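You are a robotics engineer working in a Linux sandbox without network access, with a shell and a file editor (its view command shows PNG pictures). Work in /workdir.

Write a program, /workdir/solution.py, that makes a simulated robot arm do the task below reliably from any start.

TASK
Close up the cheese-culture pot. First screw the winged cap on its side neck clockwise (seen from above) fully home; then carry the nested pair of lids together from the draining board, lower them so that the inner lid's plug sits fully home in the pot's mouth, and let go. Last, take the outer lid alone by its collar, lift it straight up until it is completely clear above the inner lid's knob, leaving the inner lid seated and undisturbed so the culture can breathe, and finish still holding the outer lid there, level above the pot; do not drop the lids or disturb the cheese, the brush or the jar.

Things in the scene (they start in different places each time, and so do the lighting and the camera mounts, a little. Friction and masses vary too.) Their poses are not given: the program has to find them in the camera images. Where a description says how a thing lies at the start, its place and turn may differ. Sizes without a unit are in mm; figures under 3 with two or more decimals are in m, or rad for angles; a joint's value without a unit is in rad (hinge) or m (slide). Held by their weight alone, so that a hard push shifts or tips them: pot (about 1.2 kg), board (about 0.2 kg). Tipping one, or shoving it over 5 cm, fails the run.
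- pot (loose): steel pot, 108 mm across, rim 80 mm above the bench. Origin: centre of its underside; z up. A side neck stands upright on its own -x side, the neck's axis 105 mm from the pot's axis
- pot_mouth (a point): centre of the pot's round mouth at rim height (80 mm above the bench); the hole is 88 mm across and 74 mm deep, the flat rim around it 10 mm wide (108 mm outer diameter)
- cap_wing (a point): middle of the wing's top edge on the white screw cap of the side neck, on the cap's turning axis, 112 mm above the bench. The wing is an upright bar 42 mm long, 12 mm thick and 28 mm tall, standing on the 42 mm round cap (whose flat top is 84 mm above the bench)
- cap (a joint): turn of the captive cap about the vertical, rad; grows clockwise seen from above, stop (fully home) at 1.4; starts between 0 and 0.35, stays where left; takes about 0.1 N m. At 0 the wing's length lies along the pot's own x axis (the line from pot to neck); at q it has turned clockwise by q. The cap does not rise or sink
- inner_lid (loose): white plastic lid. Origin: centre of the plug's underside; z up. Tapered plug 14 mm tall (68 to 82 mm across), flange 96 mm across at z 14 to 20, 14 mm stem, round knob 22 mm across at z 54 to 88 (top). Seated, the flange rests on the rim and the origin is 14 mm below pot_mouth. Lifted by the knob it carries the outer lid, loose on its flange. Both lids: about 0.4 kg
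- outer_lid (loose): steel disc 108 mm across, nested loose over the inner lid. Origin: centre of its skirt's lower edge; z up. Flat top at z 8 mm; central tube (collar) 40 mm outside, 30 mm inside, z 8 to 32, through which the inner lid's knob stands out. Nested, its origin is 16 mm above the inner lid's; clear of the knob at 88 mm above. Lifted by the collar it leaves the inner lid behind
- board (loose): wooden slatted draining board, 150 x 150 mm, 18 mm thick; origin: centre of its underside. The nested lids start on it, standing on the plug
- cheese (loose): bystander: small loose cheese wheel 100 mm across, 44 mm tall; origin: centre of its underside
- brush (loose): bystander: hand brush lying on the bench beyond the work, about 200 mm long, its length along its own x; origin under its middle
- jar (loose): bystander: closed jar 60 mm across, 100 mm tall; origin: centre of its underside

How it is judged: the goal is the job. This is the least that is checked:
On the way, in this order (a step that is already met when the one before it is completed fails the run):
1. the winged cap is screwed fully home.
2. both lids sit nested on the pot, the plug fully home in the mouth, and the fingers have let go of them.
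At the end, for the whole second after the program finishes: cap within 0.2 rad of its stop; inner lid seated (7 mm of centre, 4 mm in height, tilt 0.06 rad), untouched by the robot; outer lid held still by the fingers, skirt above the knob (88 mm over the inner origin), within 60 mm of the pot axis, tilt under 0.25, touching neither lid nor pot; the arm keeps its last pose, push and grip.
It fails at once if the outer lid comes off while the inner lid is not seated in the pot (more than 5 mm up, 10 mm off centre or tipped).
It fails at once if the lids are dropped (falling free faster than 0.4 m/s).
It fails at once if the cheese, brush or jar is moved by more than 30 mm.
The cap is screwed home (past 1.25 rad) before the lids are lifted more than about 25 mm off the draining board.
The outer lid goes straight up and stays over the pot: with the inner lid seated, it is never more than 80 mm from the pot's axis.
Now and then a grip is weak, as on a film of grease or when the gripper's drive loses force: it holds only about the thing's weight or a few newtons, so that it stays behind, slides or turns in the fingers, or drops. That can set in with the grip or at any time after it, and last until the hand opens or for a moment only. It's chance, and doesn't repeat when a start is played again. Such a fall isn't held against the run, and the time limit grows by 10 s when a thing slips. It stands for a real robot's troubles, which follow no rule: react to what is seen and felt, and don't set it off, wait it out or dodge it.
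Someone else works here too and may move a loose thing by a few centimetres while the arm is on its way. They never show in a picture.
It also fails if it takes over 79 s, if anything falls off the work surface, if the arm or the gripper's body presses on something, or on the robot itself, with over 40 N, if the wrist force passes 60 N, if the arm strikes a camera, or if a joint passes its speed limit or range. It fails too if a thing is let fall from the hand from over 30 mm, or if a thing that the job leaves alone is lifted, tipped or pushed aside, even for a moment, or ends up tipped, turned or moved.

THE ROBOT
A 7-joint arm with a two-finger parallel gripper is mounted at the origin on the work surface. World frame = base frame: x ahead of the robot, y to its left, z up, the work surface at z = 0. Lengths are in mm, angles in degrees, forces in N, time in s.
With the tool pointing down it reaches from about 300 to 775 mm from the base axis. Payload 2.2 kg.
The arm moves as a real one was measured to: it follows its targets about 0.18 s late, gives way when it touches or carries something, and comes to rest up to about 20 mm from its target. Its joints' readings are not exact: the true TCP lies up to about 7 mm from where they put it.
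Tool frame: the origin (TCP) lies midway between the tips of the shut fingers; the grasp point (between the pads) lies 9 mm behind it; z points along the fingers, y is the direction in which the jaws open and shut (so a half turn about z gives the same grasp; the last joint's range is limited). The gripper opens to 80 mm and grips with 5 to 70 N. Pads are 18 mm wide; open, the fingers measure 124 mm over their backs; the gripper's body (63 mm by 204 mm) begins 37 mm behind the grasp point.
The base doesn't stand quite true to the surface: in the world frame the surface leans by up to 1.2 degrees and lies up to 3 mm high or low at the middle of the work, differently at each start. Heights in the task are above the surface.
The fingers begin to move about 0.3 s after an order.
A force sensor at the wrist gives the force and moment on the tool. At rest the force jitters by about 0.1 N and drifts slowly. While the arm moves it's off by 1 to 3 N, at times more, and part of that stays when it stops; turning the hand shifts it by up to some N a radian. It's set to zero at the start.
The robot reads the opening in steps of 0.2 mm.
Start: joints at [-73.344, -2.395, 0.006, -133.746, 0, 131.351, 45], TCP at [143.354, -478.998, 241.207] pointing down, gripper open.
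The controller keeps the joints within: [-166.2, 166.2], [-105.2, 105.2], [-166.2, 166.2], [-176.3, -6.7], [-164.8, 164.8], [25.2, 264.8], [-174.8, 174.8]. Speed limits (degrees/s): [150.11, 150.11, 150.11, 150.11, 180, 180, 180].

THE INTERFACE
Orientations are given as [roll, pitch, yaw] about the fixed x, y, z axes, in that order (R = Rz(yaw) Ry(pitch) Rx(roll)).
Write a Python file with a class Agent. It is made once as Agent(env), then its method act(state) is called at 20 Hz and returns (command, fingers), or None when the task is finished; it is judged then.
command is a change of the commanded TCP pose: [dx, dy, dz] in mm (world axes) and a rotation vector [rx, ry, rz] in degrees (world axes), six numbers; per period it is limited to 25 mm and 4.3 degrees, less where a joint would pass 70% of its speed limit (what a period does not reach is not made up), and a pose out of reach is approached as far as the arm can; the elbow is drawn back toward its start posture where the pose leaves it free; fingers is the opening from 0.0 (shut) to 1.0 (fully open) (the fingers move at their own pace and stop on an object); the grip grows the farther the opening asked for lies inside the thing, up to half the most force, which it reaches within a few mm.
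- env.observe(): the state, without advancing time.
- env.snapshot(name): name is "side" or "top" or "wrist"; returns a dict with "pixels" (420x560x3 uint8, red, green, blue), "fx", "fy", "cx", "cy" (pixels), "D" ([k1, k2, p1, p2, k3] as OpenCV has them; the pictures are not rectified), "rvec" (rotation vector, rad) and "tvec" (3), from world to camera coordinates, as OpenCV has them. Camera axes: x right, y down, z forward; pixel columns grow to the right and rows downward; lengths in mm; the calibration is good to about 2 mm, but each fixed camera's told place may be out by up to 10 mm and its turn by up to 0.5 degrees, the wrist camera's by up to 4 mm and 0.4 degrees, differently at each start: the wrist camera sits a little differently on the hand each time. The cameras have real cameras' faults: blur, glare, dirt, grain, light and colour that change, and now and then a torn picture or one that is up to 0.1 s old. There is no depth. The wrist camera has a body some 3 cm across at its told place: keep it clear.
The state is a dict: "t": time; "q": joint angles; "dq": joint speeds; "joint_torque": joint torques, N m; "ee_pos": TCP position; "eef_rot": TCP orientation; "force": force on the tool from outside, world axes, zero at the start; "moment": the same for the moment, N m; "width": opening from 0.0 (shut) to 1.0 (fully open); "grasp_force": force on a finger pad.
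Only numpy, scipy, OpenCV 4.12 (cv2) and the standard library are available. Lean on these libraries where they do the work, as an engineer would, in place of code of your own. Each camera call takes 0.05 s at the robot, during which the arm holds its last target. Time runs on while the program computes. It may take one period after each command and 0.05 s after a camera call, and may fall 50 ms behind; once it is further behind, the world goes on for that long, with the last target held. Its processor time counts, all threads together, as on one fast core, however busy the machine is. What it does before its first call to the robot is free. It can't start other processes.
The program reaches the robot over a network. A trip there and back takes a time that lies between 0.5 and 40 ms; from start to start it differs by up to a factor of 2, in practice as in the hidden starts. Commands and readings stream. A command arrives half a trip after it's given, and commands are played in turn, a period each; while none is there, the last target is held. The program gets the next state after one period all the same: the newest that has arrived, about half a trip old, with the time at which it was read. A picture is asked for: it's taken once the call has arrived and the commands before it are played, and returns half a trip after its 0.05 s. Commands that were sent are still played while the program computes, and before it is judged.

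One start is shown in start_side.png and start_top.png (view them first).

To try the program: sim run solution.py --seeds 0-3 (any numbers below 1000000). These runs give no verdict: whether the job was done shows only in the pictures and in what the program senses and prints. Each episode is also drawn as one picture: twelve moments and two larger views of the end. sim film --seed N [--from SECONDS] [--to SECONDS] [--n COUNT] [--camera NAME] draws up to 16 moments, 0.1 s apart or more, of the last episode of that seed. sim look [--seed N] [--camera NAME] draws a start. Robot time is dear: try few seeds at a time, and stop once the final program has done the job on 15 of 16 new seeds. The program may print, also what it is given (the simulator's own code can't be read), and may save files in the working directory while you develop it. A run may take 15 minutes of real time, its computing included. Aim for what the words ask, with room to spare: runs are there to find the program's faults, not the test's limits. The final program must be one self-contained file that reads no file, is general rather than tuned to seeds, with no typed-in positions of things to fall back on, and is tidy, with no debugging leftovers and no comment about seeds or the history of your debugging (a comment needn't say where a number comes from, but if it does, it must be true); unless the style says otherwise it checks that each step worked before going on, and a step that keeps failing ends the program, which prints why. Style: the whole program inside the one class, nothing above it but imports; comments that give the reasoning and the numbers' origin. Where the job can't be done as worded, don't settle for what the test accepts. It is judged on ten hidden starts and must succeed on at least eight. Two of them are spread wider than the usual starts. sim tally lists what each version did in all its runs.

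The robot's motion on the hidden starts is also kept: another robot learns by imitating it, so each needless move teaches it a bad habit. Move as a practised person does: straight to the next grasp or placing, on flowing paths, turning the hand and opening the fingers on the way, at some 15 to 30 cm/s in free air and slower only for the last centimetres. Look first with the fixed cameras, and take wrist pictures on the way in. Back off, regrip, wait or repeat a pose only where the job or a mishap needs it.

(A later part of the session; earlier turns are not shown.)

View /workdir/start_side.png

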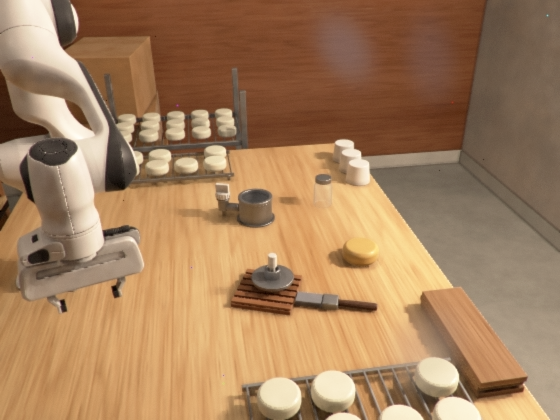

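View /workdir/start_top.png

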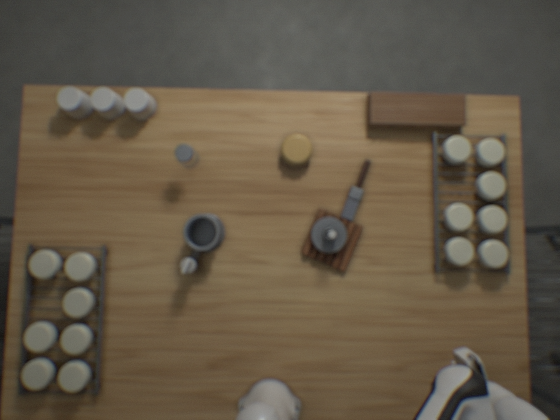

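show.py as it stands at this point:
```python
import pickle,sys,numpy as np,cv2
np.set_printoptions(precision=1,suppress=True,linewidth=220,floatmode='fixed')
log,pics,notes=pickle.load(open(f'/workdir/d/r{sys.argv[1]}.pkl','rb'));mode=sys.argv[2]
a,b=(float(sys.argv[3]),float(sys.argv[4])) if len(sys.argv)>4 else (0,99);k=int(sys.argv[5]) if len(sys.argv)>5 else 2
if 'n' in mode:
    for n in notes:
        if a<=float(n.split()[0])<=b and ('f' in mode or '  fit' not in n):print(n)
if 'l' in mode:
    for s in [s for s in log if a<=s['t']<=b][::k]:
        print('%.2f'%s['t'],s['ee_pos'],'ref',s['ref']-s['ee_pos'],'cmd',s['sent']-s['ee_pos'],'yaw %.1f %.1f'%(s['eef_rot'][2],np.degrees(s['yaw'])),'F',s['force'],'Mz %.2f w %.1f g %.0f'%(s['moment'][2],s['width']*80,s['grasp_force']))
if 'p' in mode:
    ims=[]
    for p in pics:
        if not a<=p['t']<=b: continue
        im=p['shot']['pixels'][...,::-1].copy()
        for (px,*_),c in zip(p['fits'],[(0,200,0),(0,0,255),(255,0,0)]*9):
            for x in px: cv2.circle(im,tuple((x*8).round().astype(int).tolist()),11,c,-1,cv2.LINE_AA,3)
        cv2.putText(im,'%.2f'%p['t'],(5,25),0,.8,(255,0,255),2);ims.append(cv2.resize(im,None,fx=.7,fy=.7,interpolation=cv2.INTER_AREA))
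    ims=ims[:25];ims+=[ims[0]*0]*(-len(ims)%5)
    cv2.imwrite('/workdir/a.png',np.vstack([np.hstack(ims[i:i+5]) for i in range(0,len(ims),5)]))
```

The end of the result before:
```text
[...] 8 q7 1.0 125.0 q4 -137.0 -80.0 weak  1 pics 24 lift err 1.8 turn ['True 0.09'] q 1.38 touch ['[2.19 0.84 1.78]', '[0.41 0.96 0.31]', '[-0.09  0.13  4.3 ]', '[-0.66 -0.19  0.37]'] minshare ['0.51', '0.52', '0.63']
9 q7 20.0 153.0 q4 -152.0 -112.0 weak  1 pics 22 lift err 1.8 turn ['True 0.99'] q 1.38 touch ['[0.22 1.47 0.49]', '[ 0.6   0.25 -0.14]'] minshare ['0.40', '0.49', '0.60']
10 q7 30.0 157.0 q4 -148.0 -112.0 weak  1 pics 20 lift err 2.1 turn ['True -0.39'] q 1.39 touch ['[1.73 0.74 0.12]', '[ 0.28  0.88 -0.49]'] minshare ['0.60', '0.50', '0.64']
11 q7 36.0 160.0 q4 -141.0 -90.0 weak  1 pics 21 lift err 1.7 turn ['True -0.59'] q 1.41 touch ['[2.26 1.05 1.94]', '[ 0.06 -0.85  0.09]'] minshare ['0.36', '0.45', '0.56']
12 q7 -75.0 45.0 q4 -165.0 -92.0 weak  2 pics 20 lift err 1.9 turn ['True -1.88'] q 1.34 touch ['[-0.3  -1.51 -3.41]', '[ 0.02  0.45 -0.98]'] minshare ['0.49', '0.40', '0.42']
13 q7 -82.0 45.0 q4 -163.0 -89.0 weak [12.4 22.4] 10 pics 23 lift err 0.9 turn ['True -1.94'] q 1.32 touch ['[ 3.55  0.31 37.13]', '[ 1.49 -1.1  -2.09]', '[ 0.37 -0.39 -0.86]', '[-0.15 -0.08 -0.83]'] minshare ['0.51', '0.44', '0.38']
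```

```bash
cd /workdir; python3 show.py 6 n 15 99; python3 show.py 6 l 17.5 21.2 4; python3 show.py 8 n 17 99; echo; python3 show.py 13 n 7 99; python3 show.py 13 l 12.2 14.6 2;  python3 show.py 13 l 21.8 24 2; python3 show.py 6 p 15 99
```

View /workdir/a.png

```text
15.06 see_lids [ 650.08 -214.37   71.24   -0.27   -0.21] 52 0.54
15.06 touch_down
16.27 touch_down_end None [ 0.5   0.82 -0.43]
16.27 grip
16.88 grip_end True [ 0.7   0.69 -0.37] 38.26
16.88 raise_collar
16.88 see_held [ -0.45  -1.68 -41.57  -0.07  -0.4 ] 43 0.61
18.73 see_held [ -0.22  -1.73 -45.15  -0.34  -0.25] 53 0.74
18.73 touch_down
20.65 touch_down_end None [-0.01  0.19  3.76]
20.65 raise_collar_end the collar slides in the fingers
21.15 see_lids [ 650.03 -216.04   70.96   -0.27   -0.21] 50 0.58
21.15 touch_down
21.77 touch_down_end None [-0.86 -1.11 -0.03]
21.77 grip
22.37 grip_end True [-0.42 -1.05 -0.32] 38.26
22.37 raise_collar
22.37 see_held [ -0.38   1.27 -41.57   0.83   0.01] 44 0.65
24.23 see_held [ -0.44   1.39 -41.53   0.25  -0.08] 52 0.76
24.23 raise_collar_end None
17.53 [ 649.7 -213.8  142.1] ref [ 0.5 -0.3 15.5] cmd [ 0.2 -1.1 26.2] yaw -90.5 -90.5 F [ 0.7  0.1 -1.5] Mz 0.01 w 38.1 g 35
17.73 [ 649.4 -213.6  155.3] ref [ 0.8 -0.7 15.3] cmd [ 2.4 -2.3 25.7] yaw -90.5 -90.5 F [ 0.0 -0.2 -1.5] Mz 0.01 w 38.1 g 35
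17.93 [ 651.1 -214.4  166.2] ref [-1.0  0.1 17.4] cmd [-0.1 -1.3 28.6] yaw -90.5 -90.5 F [ 0.2 -0.7 -1.8] Mz -0.00 w 38.1 g 35
18.13 [ 651.4 -214.8  178.9] ref [-1.3  0.6 15.5] cmd [-1.2 -0.5 27.0] yaw -90.5 -90.5 F [ 0.5 -0.6 -1.4] Mz 0.01 w 38.1 g 35
18.33 [ 650.9 -214.5  191.9] ref [-0.8  0.2  7.2] cmd [-1.0 -0.8 18.4] yaw -90.5 -90.5 F [-0.2 -0.8 -1.4] Mz 0.00 w 38.1 g 35
18.53 [ 650.2 -214.2  198.5] ref [-0.1 -0.1  2.0] cmd [-0.0 -1.3 13.1] yaw -90.5 -90.5 F [ 0.2  0.2 -1.0] Mz 0.01 w 38.1 g 35
18.73 [ 650.0 -214.2  199.4] ref [0.1 0.0 0.0] cmd [ 1.4 -1.5 10.6] yaw -90.5 -90.5 F [ 0.2 -0.1 -1.5] Mz 0.01 w 37.6 g 35
19.00 [ 650.0 -214.2  199.1] ref [  0.3   0.1 -18.4] cmd [  1.6  -1.0 -12.2] yaw -90.5 -90.5 F [-0.2 -0.4 -0.9] Mz -0.00 w 37.4 g 35
19.20 [ 649.9 -213.9  188.1] ref [  0.4  -0.1 -21.4] cmd [  2.0  -1.0 -17.4] yaw -90.5 -90.5 F [-0.5 -0.1 -1.0] Mz -0.00 w 37.4 g 35
19.40 [ 649.8 -213.8  169.2] ref [  0.6  -0.2 -16.5] cmd [  2.3  -1.1 -10.6] yaw -90.5 -90.5 F [ 0.0 -0.3 -1.6] Mz 0.01 w 37.4 g 35
19.60 [ 650.2 -213.9  154.9] ref [  0.2  -0.2 -16.1] cmd [ 1.9 -0.9 -9.3] yaw -90.5 -90.5 F [ 0.4 -0.5 -0.5] Mz -0.00 w 37.4 g 35
19.80 [ 650.3 -213.9  143.6] ref [  0.1  -0.2 -15.8] cmd [  1.8  -0.9 -10.0] yaw -90.5 -90.5 F [ 0.8 -0.1 -1.7] Mz -0.00 w 37.4 g 35
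20.00 [ 650.0 -213.8  131.3] ref [  0.4  -0.3 -10.7] cmd [ 2.3 -1.1 -5.2] yaw -90.5 -90.5 F [ 0.4  0.4 -0.5] Mz -0.00 w 37.4 g 35
20.20 [ 650.0 -213.8  122.0] ref [ 0.4 -0.2 -6.1] cmd [ 2.5 -1.2 -0.0] yaw -90.5 -90.5 F [ 0.3 -0.3 -1.1] Mz -0.01 w 37.4 g 35
20.40 [ 650.2 -213.9  117.6] ref [ 0.2 -0.2 -5.7] cmd [ 2.5 -1.3  0.1] yaw -90.5 -90.5 F [-0.1  0.1 -1.3] Mz -0.00 w 37.4 g 35
20.60 [ 650.4 -213.9  116.8] ref [ 0.0 -0.2 -8.9] cmd [ 2.5 -1.4 -5.1] yaw -90.5 -90.5 F [-0.5 -0.2  1.5] Mz -0.01 w 37.4 g 35
20.80 [ 650.4 -213.9  116.6] ref [-0.0 -0.0  0.1] cmd [ 1.6 -1.0  2.5] yaw -90.5 -90.5 F [-0.8  0.2  3.6] Mz -0.02 w 37.4 g 35
21.00 [ 650.4 -213.9  116.7] ref [-0.0 -0.0  0.0] cmd [ 1.6 -1.1  2.5] yaw -90.5 -90.5 F [-0.1 -0.2  0.9] Mz 0.01 w 39.3 g 0
17.54 touch_down_end None [0.41 0.96 0.31]
17.54 grip
18.14 grip_end True [ 0.67  0.93 -0.37] 38.26
18.14 raise_collar
18.14 see_held [ -0.03  -1.37 -42.15  -0.09   0.15] 48 0.70
20.01 see_held [  0.06  -0.76 -46.04  -0.08  -0.04] 51 0.70
20.01 touch_down
21.88 touch_down_end None [-0.09  0.13  4.3 ]
21.88 raise_collar_end the collar slides in the fingers
22.38 see_lids [ 693.88 -217.86   69.48    0.06    0.17] 60 0.69
22.38 touch_down
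23.19 touch_down_end None [-0.66 -0.19  0.37]
23.19 grip
23.79 grip_end True [-0.17  0.12 -0.11] 38.06
23.79 raise_collar
23.79 see_held [ -0.17  -0.37 -42.56   0.06   0.4 ] 51 0.69
25.66 see_held [ -0.49  -0.25 -42.82  -0.14  -0.05] 44 0.63
25.66 raise_collar_end None

7.43 turn_home_end True -1.94
8.43 see_pot [527.82 271.63   7.95  -0.4    1.32] 68 0.51
8.43 approach
10.44 see_lids [ 669.88 -224.02   16.6     0.02    0.69] 86 0.67
10.71 see_lids [ 667.39 -216.5    19.1    -0.01    0.76] 91 0.67
10.97 see_lids [ 666.95 -215.37   19.77   -0.03    0.6 ] 92 0.65
11.28 see_lids [ 667.2  -214.36   18.65    0.03   -0.34] 94 0.67
11.79 approach_end None
11.79 grip
12.49 grip_end True [ 0.05 -0.05  1.85] 21.19
12.89 see_held [  1.08   0.7  -68.11   0.38   1.08] 49 0.59
12.89 touch_down
13.21 touch_down_end None [ 3.55  0.31 37.13]
13.86 approach
13.86 see_lids [ 670.25 -214.49   21.33   -0.09    1.62] 88 0.69
14.32 approach_end None
14.32 grip
15.03 grip_end True [-1.22 -0.7   0.06] 21.19
15.43 see_held [  0.92  -0.43 -55.6    0.07   0.78] 41 0.59
15.43 approach
17.58 see_held [  0.91  -1.03 -56.65   0.26   0.98] 58 0.83
17.58 see_mouth [530.21 271.81   7.82  -0.39   1.32] 33 0.77
17.89 see_held [  1.03  -1.07 -56.47   0.09   1.02] 53 0.76
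17.89 see_mouth [530.65 271.34   7.76  -0.39   1.32] 48 0.52
18.16 see_held [  0.85  -0.38 -56.4    0.02   0.9 ] 51 0.74
18.16 see_mouth [530.17 271.19   7.49  -0.4    1.31] 72 0.58
18.43 see_held [  0.77  -0.49 -56.48   0.05   0.75] 51 0.74
18.43 see_mouth [530.65 271.49   7.38  -0.41   1.33] 61 0.59
18.54 approach_end None
18.54 touch_down
19.44 touch_down_end None [ 1.49 -1.1  -2.09]
19.44 see_held [  1.12  -0.18 -56.02   0.2    0.85] 43 0.61
20.15 see_lids [628.59 229.83  71.62  -0.09   1.62] 48 0.47
20.15 touch_down
21.42 touch_down_end None [ 0.37 -0.39 -0.86]
21.42 grip
22.02 grip_end True [ 0.47 -0.02 -0.34] 38.26
22.02 raise_collar
22.02 see_held [  0.31  -0.55 -40.29   0.07   1.6 ] 25 0.38
22.53 raise_collar_end the collar slipped out of the fingers
23.08 see_lids [630.59 230.9   72.    -0.09   1.62] 42 0.44
23.08 touch_down
24.40 touch_down_end None [-0.15 -0.08 -0.83]
24.40 grip
25.00 grip_end True [-0.07 -0.04 -0.39] 38.26
25.00 raise_collar
25.00 see_held [  0.92  -0.02 -40.92  -0.88   1.69] 37 0.55
26.86 see_held [  0.84  -0.21 -41.32  -0.4    1.6 ] 42 0.64
26.86 raise_collar_end None
12.24 [ 667.4 -214.3   77.4] ref [-0.2 -0.5 -2.1] cmd [ 1.2 -2.4  0.2] yaw 78.6 78.2 F [ 1.5 -0.1  0.2] Mz 0.05 w 44.0 g 0
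12.34 [ 667.3 -214.8   77.4] ref [-0.1  0.0 -2.2] cmd [ 1.5 -1.3 -0.4] yaw 78.8 78.2 F [ 1.8 -0.2 -0.0] Mz 0.05 w 34.4 g 0
12.44 [ 667.3 -214.8   77.1] ref [-0.1  0.1 -1.9] cmd [ 1.8 -0.7 -0.5] yaw 78.8 78.2 F [-0.8  0.5  0.6] Mz 0.05 w 24.3 g 1
12.54 [ 667.2 -214.8   76.9] ref [-0.0  0.0  2.7] cmd [-0.3  0.3 15.8] yaw 78.7 78.2 F [ 0.3 -0.1  3.3] Mz 0.09 w 21.2 g 35
12.64 [ 667.4 -214.8   77.1] ref [-0.2  0.0 11.5] cmd [-1.4  0.6 24.8] yaw 78.4 78.2 F [ 1.7 -0.7 -2.1] Mz 0.07 w 21.2 g 35
12.74 [ 667.9 -214.8   78.7] ref [-0.7  0.0 18.8] cmd [-2.3  0.6 31.7] yaw 78.2 78.2 F [ 0.7  0.0 -1.2] Mz 0.06 w 21.6 g 6
12.84 [ 668.5 -214.9   84.6] ref [-1.4  0.1 22.0] cmd [-3.5  0.6 34.9] yaw 78.1 78.2 F [ 1.3  0.3 -0.9] Mz 0.06 w 21.6 g 6
13.01 [ 669.1 -214.8  100.9] ref [-1.9 -0.0  7.6] cmd [-3.0  0.1 17.9] yaw 78.2 78.2 F [ 0.9 -0.1 -0.0] Mz 0.06 w 21.4 g 6
13.11 [ 669.5 -214.6  109.7] ref [-2.3 -0.2 -6.8] cmd [-0.3 -0.9 -0.2] yaw 78.3 78.2 F [ 1.5 -1.2  1.0] Mz 0.05 w 18.3 g 0
13.21 [ 670.8 -214.5  114.1] ref [0.0 0.0 0.0] cmd [1.4 0.0 1.2] yaw 78.3 78.3 F [ 1.8 -0.3  1.5] Mz 0.06 w 14.6 g 0
13.31 [ 669.9 -214.1  112.1] ref [ 0.8 -0.4  2.0] cmd [ 3.5 -0.9  5.0] yaw 78.2 78.3 F [ 1.5 -0.0  0.4] Mz 0.06 w 14.0 g 0
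13.41 [ 669.3 -213.7  110.0] ref [ 1.5 -0.8  4.1] cmd [ 5.8 -2.6  8.7] yaw 78.1 78.3 F [ 1.8 -0.8 -0.7] Mz 0.05 w 14.0 g 0
13.51 [ 669.2 -213.2  110.8] ref [ 1.6 -1.3  3.3] cmd [ 6.0 -4.1  8.2] yaw 78.2 78.3 F [ 1.2 -0.9 -0.1] Mz 0.05 w 14.0 g 0
13.61 [ 670.1 -213.7  113.5] ref [ 0.7 -0.9  0.6] cmd [ 4.9 -3.6  4.6] yaw 78.5 78.3 F [ 1.5 -0.7 -1.0] Mz 0.06 w 19.3 g 0
13.71 [ 671.1 -214.7  115.5] ref [-0.3  0.2 -1.4] cmd [ 3.4 -1.9  1.4] yaw 78.5 78.3 F [ 1.7 -0.4  0.6] Mz 0.05 w 28.8 g 0
13.81 [ 671.3 -215.1  115.7] ref [-0.5  0.6 -1.7] cmd [ 2.7 -0.7  0.5] yaw 78.4 78.3 F [ 2.0 -0.3  0.1] Mz 0.06 w 38.7 g 0
13.97 [ 671.2 -214.3  114.7] ref [ -0.9   1.1 -12.7] cmd [  0.6   1.5 -11.3] yaw 78.4 78.3 F [ 1.5 -0.4  0.3] Mz 0.06 w 52.7 g 0
14.07 [ 671.2 -213.8  114.0] ref [ -1.0   0.7 -20.1] cmd [  0.7   1.4 -18.6] yaw 78.4 78.3 F [ 1.6 -0.3  1.1] Mz 0.05 w 53.9 g 0
14.18 [ 671.6 -212.8  110.0] ref [ -1.4  -0.1 -22.1] cmd [ -0.1   0.5 -21.8] yaw 78.4 78.3 F [ 1.7 -0.2  1.0] Mz 0.05 w 53.9 g 0
14.28 [ 671.1 -212.1  101.2] ref [ -0.9  -0.8 -17.7] cmd [  0.3  -0.5 -17.7] yaw 78.4 78.3 F [ 1.5 -0.3  0.1] Mz 0.05 w 53.9 g 0
14.38 [ 670.2 -212.0   91.2] ref [ -0.1  -0.9 -10.5] cmd [ 1.6 -1.1 -9.5] yaw 78.3 78.3 F [ 2.7 -0.3 -0.2] Mz 0.06 w 53.9 g 0
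14.47 [ 669.4 -212.2   82.9] ref [ 0.7 -0.7 -3.9] cmd [ 3.0 -1.5 -1.4] yaw 78.3 78.3 F [ 1.8 -0.6 -0.8] Mz 0.05 w 53.9 g 0
14.57 [ 669.0 -212.2   78.3] ref [ 1.1 -0.6 -0.2] cmd [ 4.1 -2.2  3.4] yaw 78.2 78.3 F [ 2.2 -0.2 -1.0] Mz 0.06 w 53.9 g 0
21.82 [629.1 230.9 112.9] ref [-0.6  0.3  0.3] cmd [3.5 2.9 3.1] yaw 78.2 78.3 F [ 2.0 -0.5  1.2] Mz 0.06 w 56.6 g 0
21.92 [629.1 231.0 112.9] ref [-0.5  0.2  0.4] cmd [3.1 2.7 3.4] yaw 78.1 78.3 F [ 1.8 -0.7  1.0] Mz 0.05 w 47.1 g 0
22.02 [629.0 231.2 113.0] ref [-0.4  0.0  1.8] cmd [ 2.2  2.0 10.2] yaw 78.1 78.3 F [ 1.9 -0.6  0.6] Mz 0.03 w 38.3 g 35
22.18 [629.1 231.2 112.9] ref [-0.1  0.1 12.7] cmd [ 1.5  1.7 22.9] yaw 78.2 78.3 F [ 1.8 -0.6  0.7] Mz 0.04 w 38.1 g 35
22.28 [629.3 231.4 113.6] ref [-0.3  0.1 18.5] cmd [ 0.9  1.6 29.3] yaw 78.2 78.3 F [ 1.7 -0.5 -2.1] Mz 0.05 w 38.1 g 35
22.38 [629.8 231.6 117.6] ref [-0.8  0.0 21.0] cmd [-0.2  1.3 33.4] yaw 78.2 78.3 F [ 1.9 -0.1 -1.2] Mz 0.07 w 38.5 g 19
22.48 [630.4 232.0 125.0] ref [-1.4 -0.2 20.1] cmd [-2.2  0.6 32.5] yaw 78.2 78.3 F [ 1.8  0.3 -0.2] Mz 0.06 w 35.4 g 0
22.58 [631.0 232.5 135.3] ref [-0.2 -0.2 -5.3] cmd [-0.3  0.9 -0.9] yaw 78.2 78.2 F [1.4 0.1 0.6] Mz 0.04 w 31.5 g 0
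22.68 [631.2 232.8 143.4] ref [ -0.3  -0.5 -13.4] cmd [  3.0   1.5 -16.1] yaw 78.2 78.2 F [ 1.9 -0.5  1.2] Mz 0.06 w 31.1 g 0
22.78 [630.5 232.6 140.9] ref [  0.3  -0.3 -10.9] cmd [  5.0   1.9 -13.9] yaw 78.2 78.2 F [2.4 0.3 0.8] Mz 0.05 w 31.1 g 0
22.88 [629.6 232.0 133.3] ref [ 1.3  0.3 -3.3] cmd [ 6.6  2.5 -3.8] yaw 78.2 78.2 F [ 2.1 -0.8  0.4] Mz 0.05 w 32.7 g 0
22.98 [629.8 231.9 126.3] ref [1.0 0.4 3.6] cmd [6.1 2.6 6.6] yaw 78.1 78.2 F [ 2.2  0.1 -0.6] Mz 0.05 w 40.9 g 0
23.08 [630.1 231.9 123.8] ref [0.2 0.2 4.8] cmd [ 2.9  1.6 10.2] yaw 78.2 78.2 F [ 1.7 -0.2 -0.8] Mz 0.05 w 50.8 g 0
23.25 [631.9 232.6 125.7] ref [-3.0 -1.2 -2.2] cmd [-3.1 -0.8  3.6] yaw 78.2 78.2 F [ 1.6 -0.4  0.1] Mz 0.05 w 61.5 g 0
23.35 [632.1 232.7 126.1] ref [-3.4 -1.4 -4.8] cmd [-3.9 -1.1  0.5] yaw 78.2 78.2 F [ 2.0 -0.5 -0.1] Mz 0.06 w 61.9 g 0
23.45 [631.5 232.4 125.5] ref [-2.9 -1.1 -5.8] cmd [-3.8 -1.0 -1.8] yaw 78.2 78.2 F [ 2.1 -0.6 -0.1] Mz 0.05 w 61.9 g 0
23.55 [630.7 231.9 124.0] ref [-2.1 -0.6 -5.8] cmd [-2.8 -0.2 -2.8] yaw 78.3 78.2 F [ 1.7 -0.5  0.3] Mz 0.05 w 61.9 g 0
23.65 [629.6 231.5 122.1] ref [-1.0 -0.2 -5.0] cmd [-0.9  0.5 -2.9] yaw 78.2 78.2 F [ 1.8 -0.8 -0.2] Mz 0.05 w 61.9 g 0
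23.75 [628.6 231.1 120.3] ref [-0.0  0.1 -4.3] cmd [ 0.4  1.0 -2.5] yaw 78.2 78.2 F [ 1.7 -0.3 -0.3] Mz 0.05 w 61.9 g 0
23.85 [628.2 231.0 118.9] ref [ 0.3  0.2 -4.0] cmd [ 1.2  1.1 -2.3] yaw 78.2 78.2 F [ 1.4 -0.8 -0.0] Mz 0.05 w 61.9 g 0
23.95 [628.3 231.0 117.6] ref [ 0.3  0.3 -3.8] cmd [ 1.4  1.3 -2.2] yaw 78.2 78.2 F [ 1.3 -0.6 -0.0] Mz 0.05 w 61.9 g 0
```

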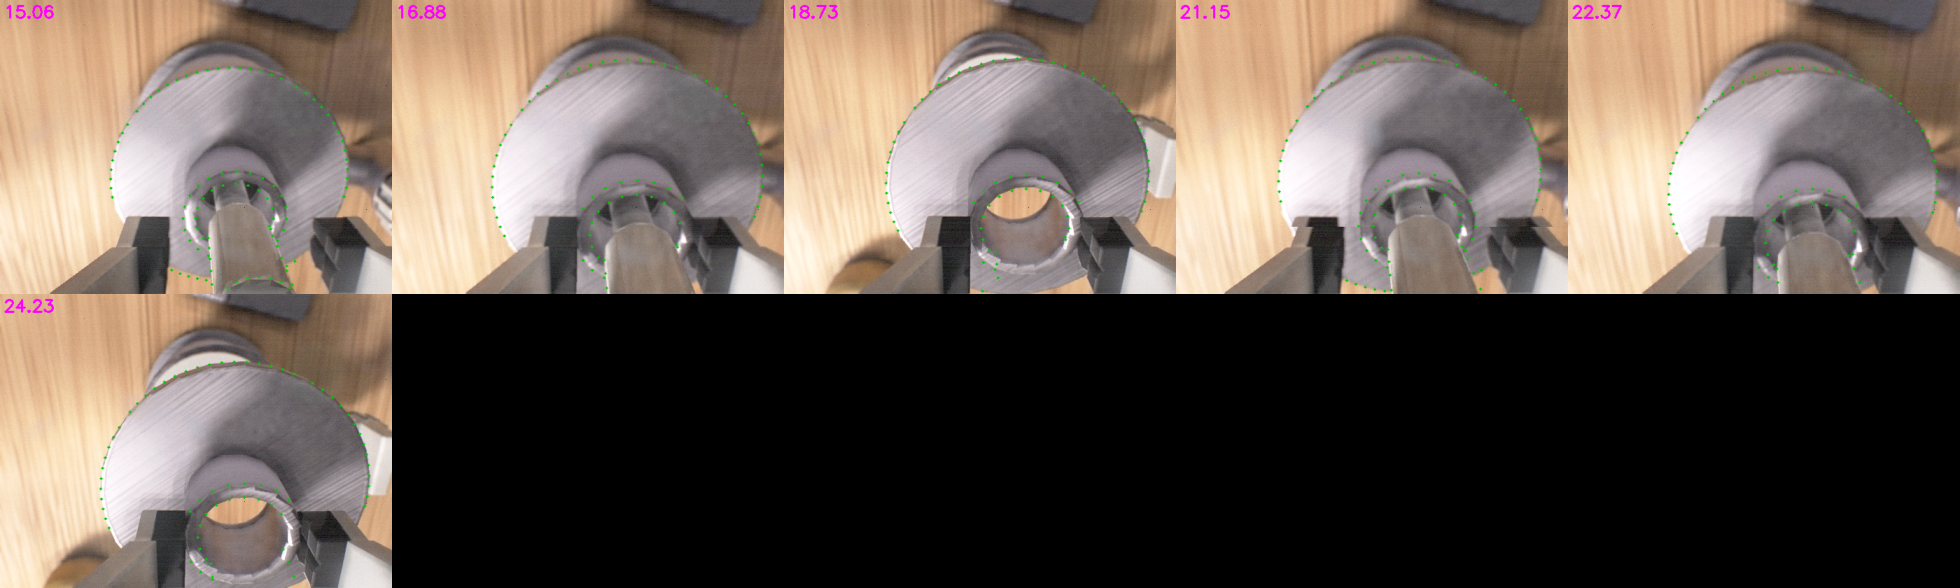

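```bash
cd /workdir; python3 show.py 6 l 18.4 18.95 1; python3 - <<'E'
import pickle,numpy as np
for k in range(14):
    log=pickle.load(open(f'/workdir/d/r{k}.pkl','rb'))[0]
    print(k,[(round(s['t'],2),round(s['grasp_force']),round(s['width']*80,1)) for a,s in zip(log,log[1:]) if s['grasp_force']>0 and (abs(s['grasp_force']-a['grasp_force'])>3 or abs(s['width']-a['width'])>.003)])
E
python3 show.py 7 nl 5.3 7.4 2;  python3 show.py 7 n 0 9; python3 show.py 12 n 0 99; sim tally
```

```text
18.43 [ 650.5 -214.2  196.2] ref [-0.4 -0.1  3.9] cmd [-0.6 -1.1 14.9] yaw -90.5 -90.5 F [ 0.3 -0.1 -1.3] Mz 0.00 w 38.1 g 35
18.48 [ 650.4 -214.2  197.6] ref [-0.3 -0.1  2.8] cmd [-0.3 -1.2 13.7] yaw -90.5 -90.5 F [ 0.1 -0.4 -1.3] Mz 0.01 w 38.1 g 35
18.53 [ 650.2 -214.2  198.5] ref [-0.1 -0.1  2.0] cmd [-0.0 -1.3 13.1] yaw -90.5 -90.5 F [ 0.2  0.2 -1.0] Mz 0.01 w 38.1 g 35
18.58 [ 650.1 -214.1  199.0] ref [-0.0 -0.1  1.6] cmd [ 0.2 -1.3 12.8] yaw -90.5 -90.5 F [ 0.1 -0.0 -1.0] Mz 0.01 w 38.1 g 35
18.63 [ 650.1 -214.2  199.3] ref [ 0.0 -0.1  1.5] cmd [ 0.3 -1.3 12.9] yaw -90.5 -90.5 F [-0.0 -0.2 -1.3] Mz 0.02 w 38.1 g 35
18.68 [ 650.0 -214.2  199.3] ref [ 0.1 -0.1  1.5] cmd [ 0.3 -1.3 13.1] yaw -90.5 -90.5 F [ 0.1 -0.3 -0.9] Mz -0.00 w 38.5 g 12
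18.73 [ 650.0 -214.2  199.4] ref [0.1 0.0 0.0] cmd [ 1.4 -1.5 10.6] yaw -90.5 -90.5 F [ 0.2 -0.1 -1.5] Mz 0.01 w 37.6 g 35
18.85 [ 649.9 -214.3  199.5] ref [ 0.4  0.2 -8.2] cmd [ 3.0 -1.5 -1.3] yaw -90.5 -90.5 F [-0.0 -0.2 -1.3] Mz 0.01 w 37.4 g 35
18.90 [ 650.0 -214.3  199.6] ref [  0.3   0.2 -11.8] cmd [ 1.6 -1.0 -5.1] yaw -90.5 -90.5 F [ 0.2 -0.3 -1.4] Mz 0.00 w 37.4 g 35
18.95 [ 650.0 -214.3  199.6] ref [  0.3   0.2 -15.3] cmd [ 1.6 -0.9 -8.6] yaw -90.5 -90.5 F [-0.1 -0.1 -1.5] Mz 0.01 w 37.4 g 35
0 [(3.93, 1, 12.1), (3.98, 35, 11.7), (10.71, 1, 25.3), (10.76, 35, 21.2), (15.61, 0, 22.2), (17.77, 35, 38.9)]
1 [(4.24, 1, 16.5), (4.29, 35, 11.7), (10.68, 35, 21.2), (16.63, 0, 42.4), (16.68, 35, 38.9)]
2 [(4.42, 35, 11.7), (10.93, 35, 21.2), (17.88, 35, 38.1)]
3 [(4.7, 2, 16.5), (4.75, 35, 11.7), (11.07, 35, 21.2), (15.1, 1, 22.8), (17.37, 0, 42.4), (17.42, 35, 38.9)]
4 [(3.83, 0, 16.5), (3.88, 35, 11.7), (10.44, 2, 24.3), (10.49, 35, 21.2), (14.42, 19, 21.4), (14.97, 35, 21.2), (17.34, 35, 38.7)]
5 [(4.93, 4, 12.3), (4.98, 35, 11.7), (11.6, 2, 35.2), (11.65, 1, 30.2), (11.7, 1, 25.3), (11.75, 35, 21.2), (13.83, 21, 21.4), (13.88, 35, 21.2), (15.55, 1, 22.2), (18.26, 35, 38.7)]
6 [(4.06, 35, 11.7), (10.22, 1, 24.3), (10.28, 35, 21.2), (16.88, 35, 38.3), (18.68, 12, 38.5), (18.73, 35, 37.6), (22.37, 35, 38.3)]
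7 [(5.08, 34, 11.9), (11.88, 0, 24.3), (11.93, 35, 21.2), (16.27, 0, 22.8), (18.43, 0, 42.4), (18.48, 35, 38.7)]
8 [(4.59, 35, 11.7), (11.38, 35, 21.2), (18.14, 35, 38.3), (19.36, 15, 38.5), (19.41, 35, 37.6), (23.79, 35, 38.1)]
9 [(4.33, 1, 12.1), (4.38, 35, 11.7), (10.95, 35, 21.2), (17.62, 35, 38.7)]
10 [(4.03, 1, 12.1), (4.08, 35, 11.7), (9.8, 35, 21.2), (16.01, 35, 38.7)]
11 [(4.19, 2, 12.1), (4.24, 35, 11.7), (11.19, 35, 21.2), (16.28, 0, 22.2), (18.35, 30, 38.3), (18.46, 35, 38.1)]
12 [(5.17, 1, 12.1), (5.22, 35, 11.7), (12.56, 2, 25.1), (12.61, 35, 21.2), (17.58, 0, 22.2), (19.74, 28, 38.3), (19.86, 35, 38.1)]
13 [(5.33, 34, 11.7), (12.44, 1, 24.3), (12.49, 35, 21.2), (12.69, 11, 21.4), (12.74, 6, 21.6), (15.03, 35, 21.2), (22.02, 35, 38.3), (22.38, 19, 38.5), (22.43, 14, 38.5), (25.0, 35, 38.3)]
7.33 turn_home_end True -5.09
5.33 [535.7 169.8 101.2] ref [-1.0  0.8  0.9] cmd [-1.1  0.5  7.3] yaw 149.0 138.3 F [-1.9 -0.7  0.8] Mz 0.12 w 11.9 g 34
5.42 [535.7 170.0 101.2] ref [-1.1  0.7  0.9] cmd [-1.3  0.3  7.5] yaw 146.2 132.0 F [-1.2 -0.4  0.3] Mz 0.13 w 11.9 g 34
5.53 [535.8 170.5 101.3] ref [-1.1  0.1  0.9] cmd [-1.5 -0.4  7.6] yaw 141.5 125.7 F [-1.0  0.1  1.1] Mz 0.12 w 11.9 g 34
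5.62 [535.8 171.3 101.3] ref [-1.1 -0.6  0.9] cmd [-1.8 -1.5  7.7] yaw 136.0 119.4 F [-0.8 -0.6 -0.2] Mz 0.12 w 11.9 g 34
5.72 [535.7 171.9 101.3] ref [-1.1 -1.3  0.8] cmd [-2.0 -2.7  7.9] yaw 129.9 113.1 F [-1.9  0.2  0.1] Mz 0.12 w 11.9 g 34
5.83 [535.7 172.2 101.4] ref [-1.0 -1.6  0.8] cmd [-2.2 -3.3  8.0] yaw 123.6 106.8 F [-3.3 -0.5  0.7] Mz 0.13 w 11.9 g 34
5.92 [535.6 172.3 101.4] ref [-0.9 -1.7  0.8] cmd [-2.3 -3.8  8.2] yaw 117.2 100.5 F [-2.7 -0.1 -0.2] Mz 0.14 w 11.7 g 35
6.03 [535.5 172.5 101.4] ref [-0.9 -1.8  0.8] cmd [-2.4 -4.3  8.3] yaw 110.8 94.2 F [-2.6  0.4  0.1] Mz 0.14 w 11.7 g 35
6.12 [535.4 172.5 101.4] ref [-0.7 -1.9  0.8] cmd [-2.5 -4.7  8.5] yaw 104.5 88.4 F [-3.1  0.6 -0.8] Mz 0.13 w 11.7 g 35
6.22 [535.2 172.5 101.4] ref [-0.5 -1.9  0.8] cmd [-2.5 -4.9  8.7] yaw 98.2 84.7 F [-3.5  0.9 -0.1] Mz 0.13 w 11.7 g 35
6.33 [535.1 172.2 101.4] ref [-0.5 -1.6  0.8] cmd [-2.6 -4.8  8.9] yaw 92.5 82.3 F [-3.0  0.7 -0.3] Mz 0.12 w 11.7 g 35
6.42 [535.1 171.9 101.4] ref [-0.5 -1.3  0.8] cmd [-2.8 -4.6  9.1] yaw 88.1 80.8 F [-2.6  1.1 -0.6] Mz 0.11 w 11.7 g 35
6.53 [535.2 171.5 101.4] ref [-0.6 -0.9  0.8] cmd [-3.2 -4.2  9.3] yaw 84.8 79.5 F [-2.5  1.0 -1.1] Mz 0.11 w 11.7 g 35
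6.62 [535.4 170.9 101.4] ref [-0.7 -0.3  0.7] cmd [-3.6 -3.6  9.5] yaw 82.5 78.2 F [-2.2  0.3 -0.5] Mz 0.10 w 11.7 g 35
6.72 [535.5 170.4 101.4] ref [-0.8  0.2  0.8] cmd [-4.1 -2.9  9.7] yaw 80.8 77.0 F [-2.8  0.7 -1.3] Mz 0.11 w 11.7 g 35
6.83 [535.6 170.1 101.4] ref [-0.9  0.6  0.8] cmd [-4.5 -2.3  9.9] yaw 79.4 75.7 F [-2.6  0.5 -1.0] Mz 0.10 w 11.7 g 35
6.92 [535.5 170.1 101.4] ref [-0.8  0.5  0.8] cmd [-4.6 -2.3 10.1] yaw 78.1 74.5 F [-2.7  0.2 -1.1] Mz 0.11 w 11.7 g 35
7.03 [535.4 170.1 101.4] ref [-0.7  0.5  0.8] cmd [-4.8 -2.3 10.3] yaw 76.8 73.2 F [-2.7  0.7 -0.9] Mz 0.11 w 11.7 g 35
7.12 [535.3 170.1 101.4] ref [-0.6  0.5  0.8] cmd [-4.8 -2.3 10.4] yaw 75.5 71.9 F [-2.7  0.6 -1.1] Mz 0.11 w 11.7 g 35
7.22 [535.2 170.1 101.4] ref [-0.5  0.5  0.8] cmd [-4.8 -2.3 10.6] yaw 74.2 70.7 F [-2.7  0.6 -0.9] Mz 0.11 w 11.7 g 35
7.33 [535.1 170.3 101.4] ref [0.0 0.0 0.0] cmd [-4.0 -2.9  9.5] yaw 73.0 73.0 F [-0.7  2.0 -2.9] Mz 0.24 w 11.7 g 35
0.00 calibrate_wrist [-1.18 -0.67 -0.9 ] 114 0.95
0.00 approach
3.22 see_pot [536.02 169.59   7.24  -0.39   0.22] 69 0.53
3.52 see_pot [534.66 170.28   9.77  -0.39   0.2 ] 103 0.62
3.79 see_pot [535.41 170.87   7.1   -0.36   0.12] 101 0.67
4.06 see_pot [534.13 170.61   9.13  -0.38   0.14] 77 0.58
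4.38 approach_end None
4.38 grip
5.08 grip_end True [ 0.89 -1.11 -0.88] 11.93
5.08 turn_home
7.33 turn_home_end True -5.09
8.28 see_pot [532.12 163.64   8.98  -0.38   1.49] 46 0.38
8.39 see_pot [533.56 165.19   8.76  -0.4    1.45] 57 0.40
8.51 see_pot [534.01 165.45   8.75  -0.4    1.45] 65 0.43
8.51 approach
0.00 calibrate_wrist [-0.36 -1.52 -2.84] 110 0.93
0.00 approach
3.31 see_pot [371.61 220.57   6.75  -0.45   0.08] 101 0.60
3.58 see_pot [371.31 221.09   7.19  -0.45   0.07] 126 0.63
3.84 see_pot [371.58 222.36   5.34  -0.45   0.08] 91 0.58
4.11 see_pot [372.   222.58   3.55  -0.44   0.09] 86 0.64
4.47 approach_end None
4.47 grip
5.22 grip_end True [ 1.24  0.06 -0.13] 11.73
5.22 turn_home
7.28 turn_home_end True -1.88
8.28 see_pot [372.42 224.77   4.1   -0.49   1.34] 65 0.49
8.28 approach
10.54 see_lids [ 635.22 -282.96   30.49   -0.03   -0.01] 56 0.64
10.81 see_lids [ 632.9  -281.18   27.07   -1.24    2.47] 89 0.66
11.07 see_lids [ 632.18 -280.11   27.62   -0.44    1.65] 97 0.69
11.34 see_lids [ 632.06 -279.39   28.48   -0.76    1.16] 97 0.69
11.91 approach_end None
11.91 grip
12.61 grip_end True [1.02 0.19 0.75] 21.19
13.06 see_held [  1.26  -0.48 -57.57  -0.93   1.32] 51 0.72
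13.06 approach
15.32 see_held [  1.56  -1.14 -57.63  -0.95   1.42] 51 0.72
15.32 see_mouth [374.76 224.1    4.    -0.49   1.34] 19 0.37
15.32 see_mouth [375.31 219.53   4.09  -0.46   1.34] 22 0.42
15.58 see_held [  1.67  -1.24 -57.58  -0.96   1.64] 44 0.63
15.58 see_mouth [374.21 223.39   4.13  -0.5    1.34] 36 0.40
15.58 see_mouth [376.52 222.89   3.79  -0.51   1.33] 52 0.55
15.89 see_held [  1.74  -0.24 -58.41  -0.65   1.26] 50 0.70
15.89 see_mouth [375.54 224.1    3.86  -0.51   1.33] 61 0.53
16.16 see_held [  1.56  -0.81 -58.09  -0.88   0.89] 47 0.66
16.16 see_mouth [377.33 224.39   3.79  -0.52   1.36] 49 0.52
16.32 approach_end None
16.32 touch_down
17.17 touch_down_end None [-0.3  -1.51 -3.41]
17.17 see_held [  2.22  -0.73 -56.98  -0.81   1.64] 41 0.58
17.88 see_lids [468.   172.37  68.84  -0.76   1.65] 41 0.40
17.88 touch_down
19.14 touch_down_end None [ 0.02  0.45 -0.98]
19.14 grip
19.74 grip_end True [ 0.52  0.45 -0.37] 38.26
19.74 raise_collar
19.74 see_held [  1.09  -1.26 -41.01  -2.     1.74] 29 0.42
21.61 see_held [  0.84  -1.2  -41.91  -0.74   1.67] 42 0.64
21.61 raise_collar_end None
version 1, probe0.py: 2 runs, on seeds 0-1; peak wrist force 0 N, highest fall 0 mm, largest shift of a thing to be left alone 0 mm
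version 2, probe0.py: 16 runs, on seeds 0-15; peak wrist force 0 N, highest fall 0 mm, largest shift of a thing to be left alone 0 mm
version 3, probe1.py: 2 runs, on seeds 0-1; peak wrist force 2 N, highest fall 0 mm, largest shift of a thing to be left alone 0 mm
version 4, dev.py: 1 runs, on seeds 1; peak wrist force 7 N, highest fall 0 mm, largest shift of a thing to be left alone 0 mm
version 5, dev.py: 6 runs, on seeds 0-5; peak wrist force 7 N, highest fall 1 mm, largest shift of a thing to be left alone 0 mm
version 6, dev.py: 8 runs, on seeds 6-13; peak wrist force 5 N, highest fall 1 mm, largest shift of a thing to be left alone 0 mm
The program as it stands hasn't run.
```

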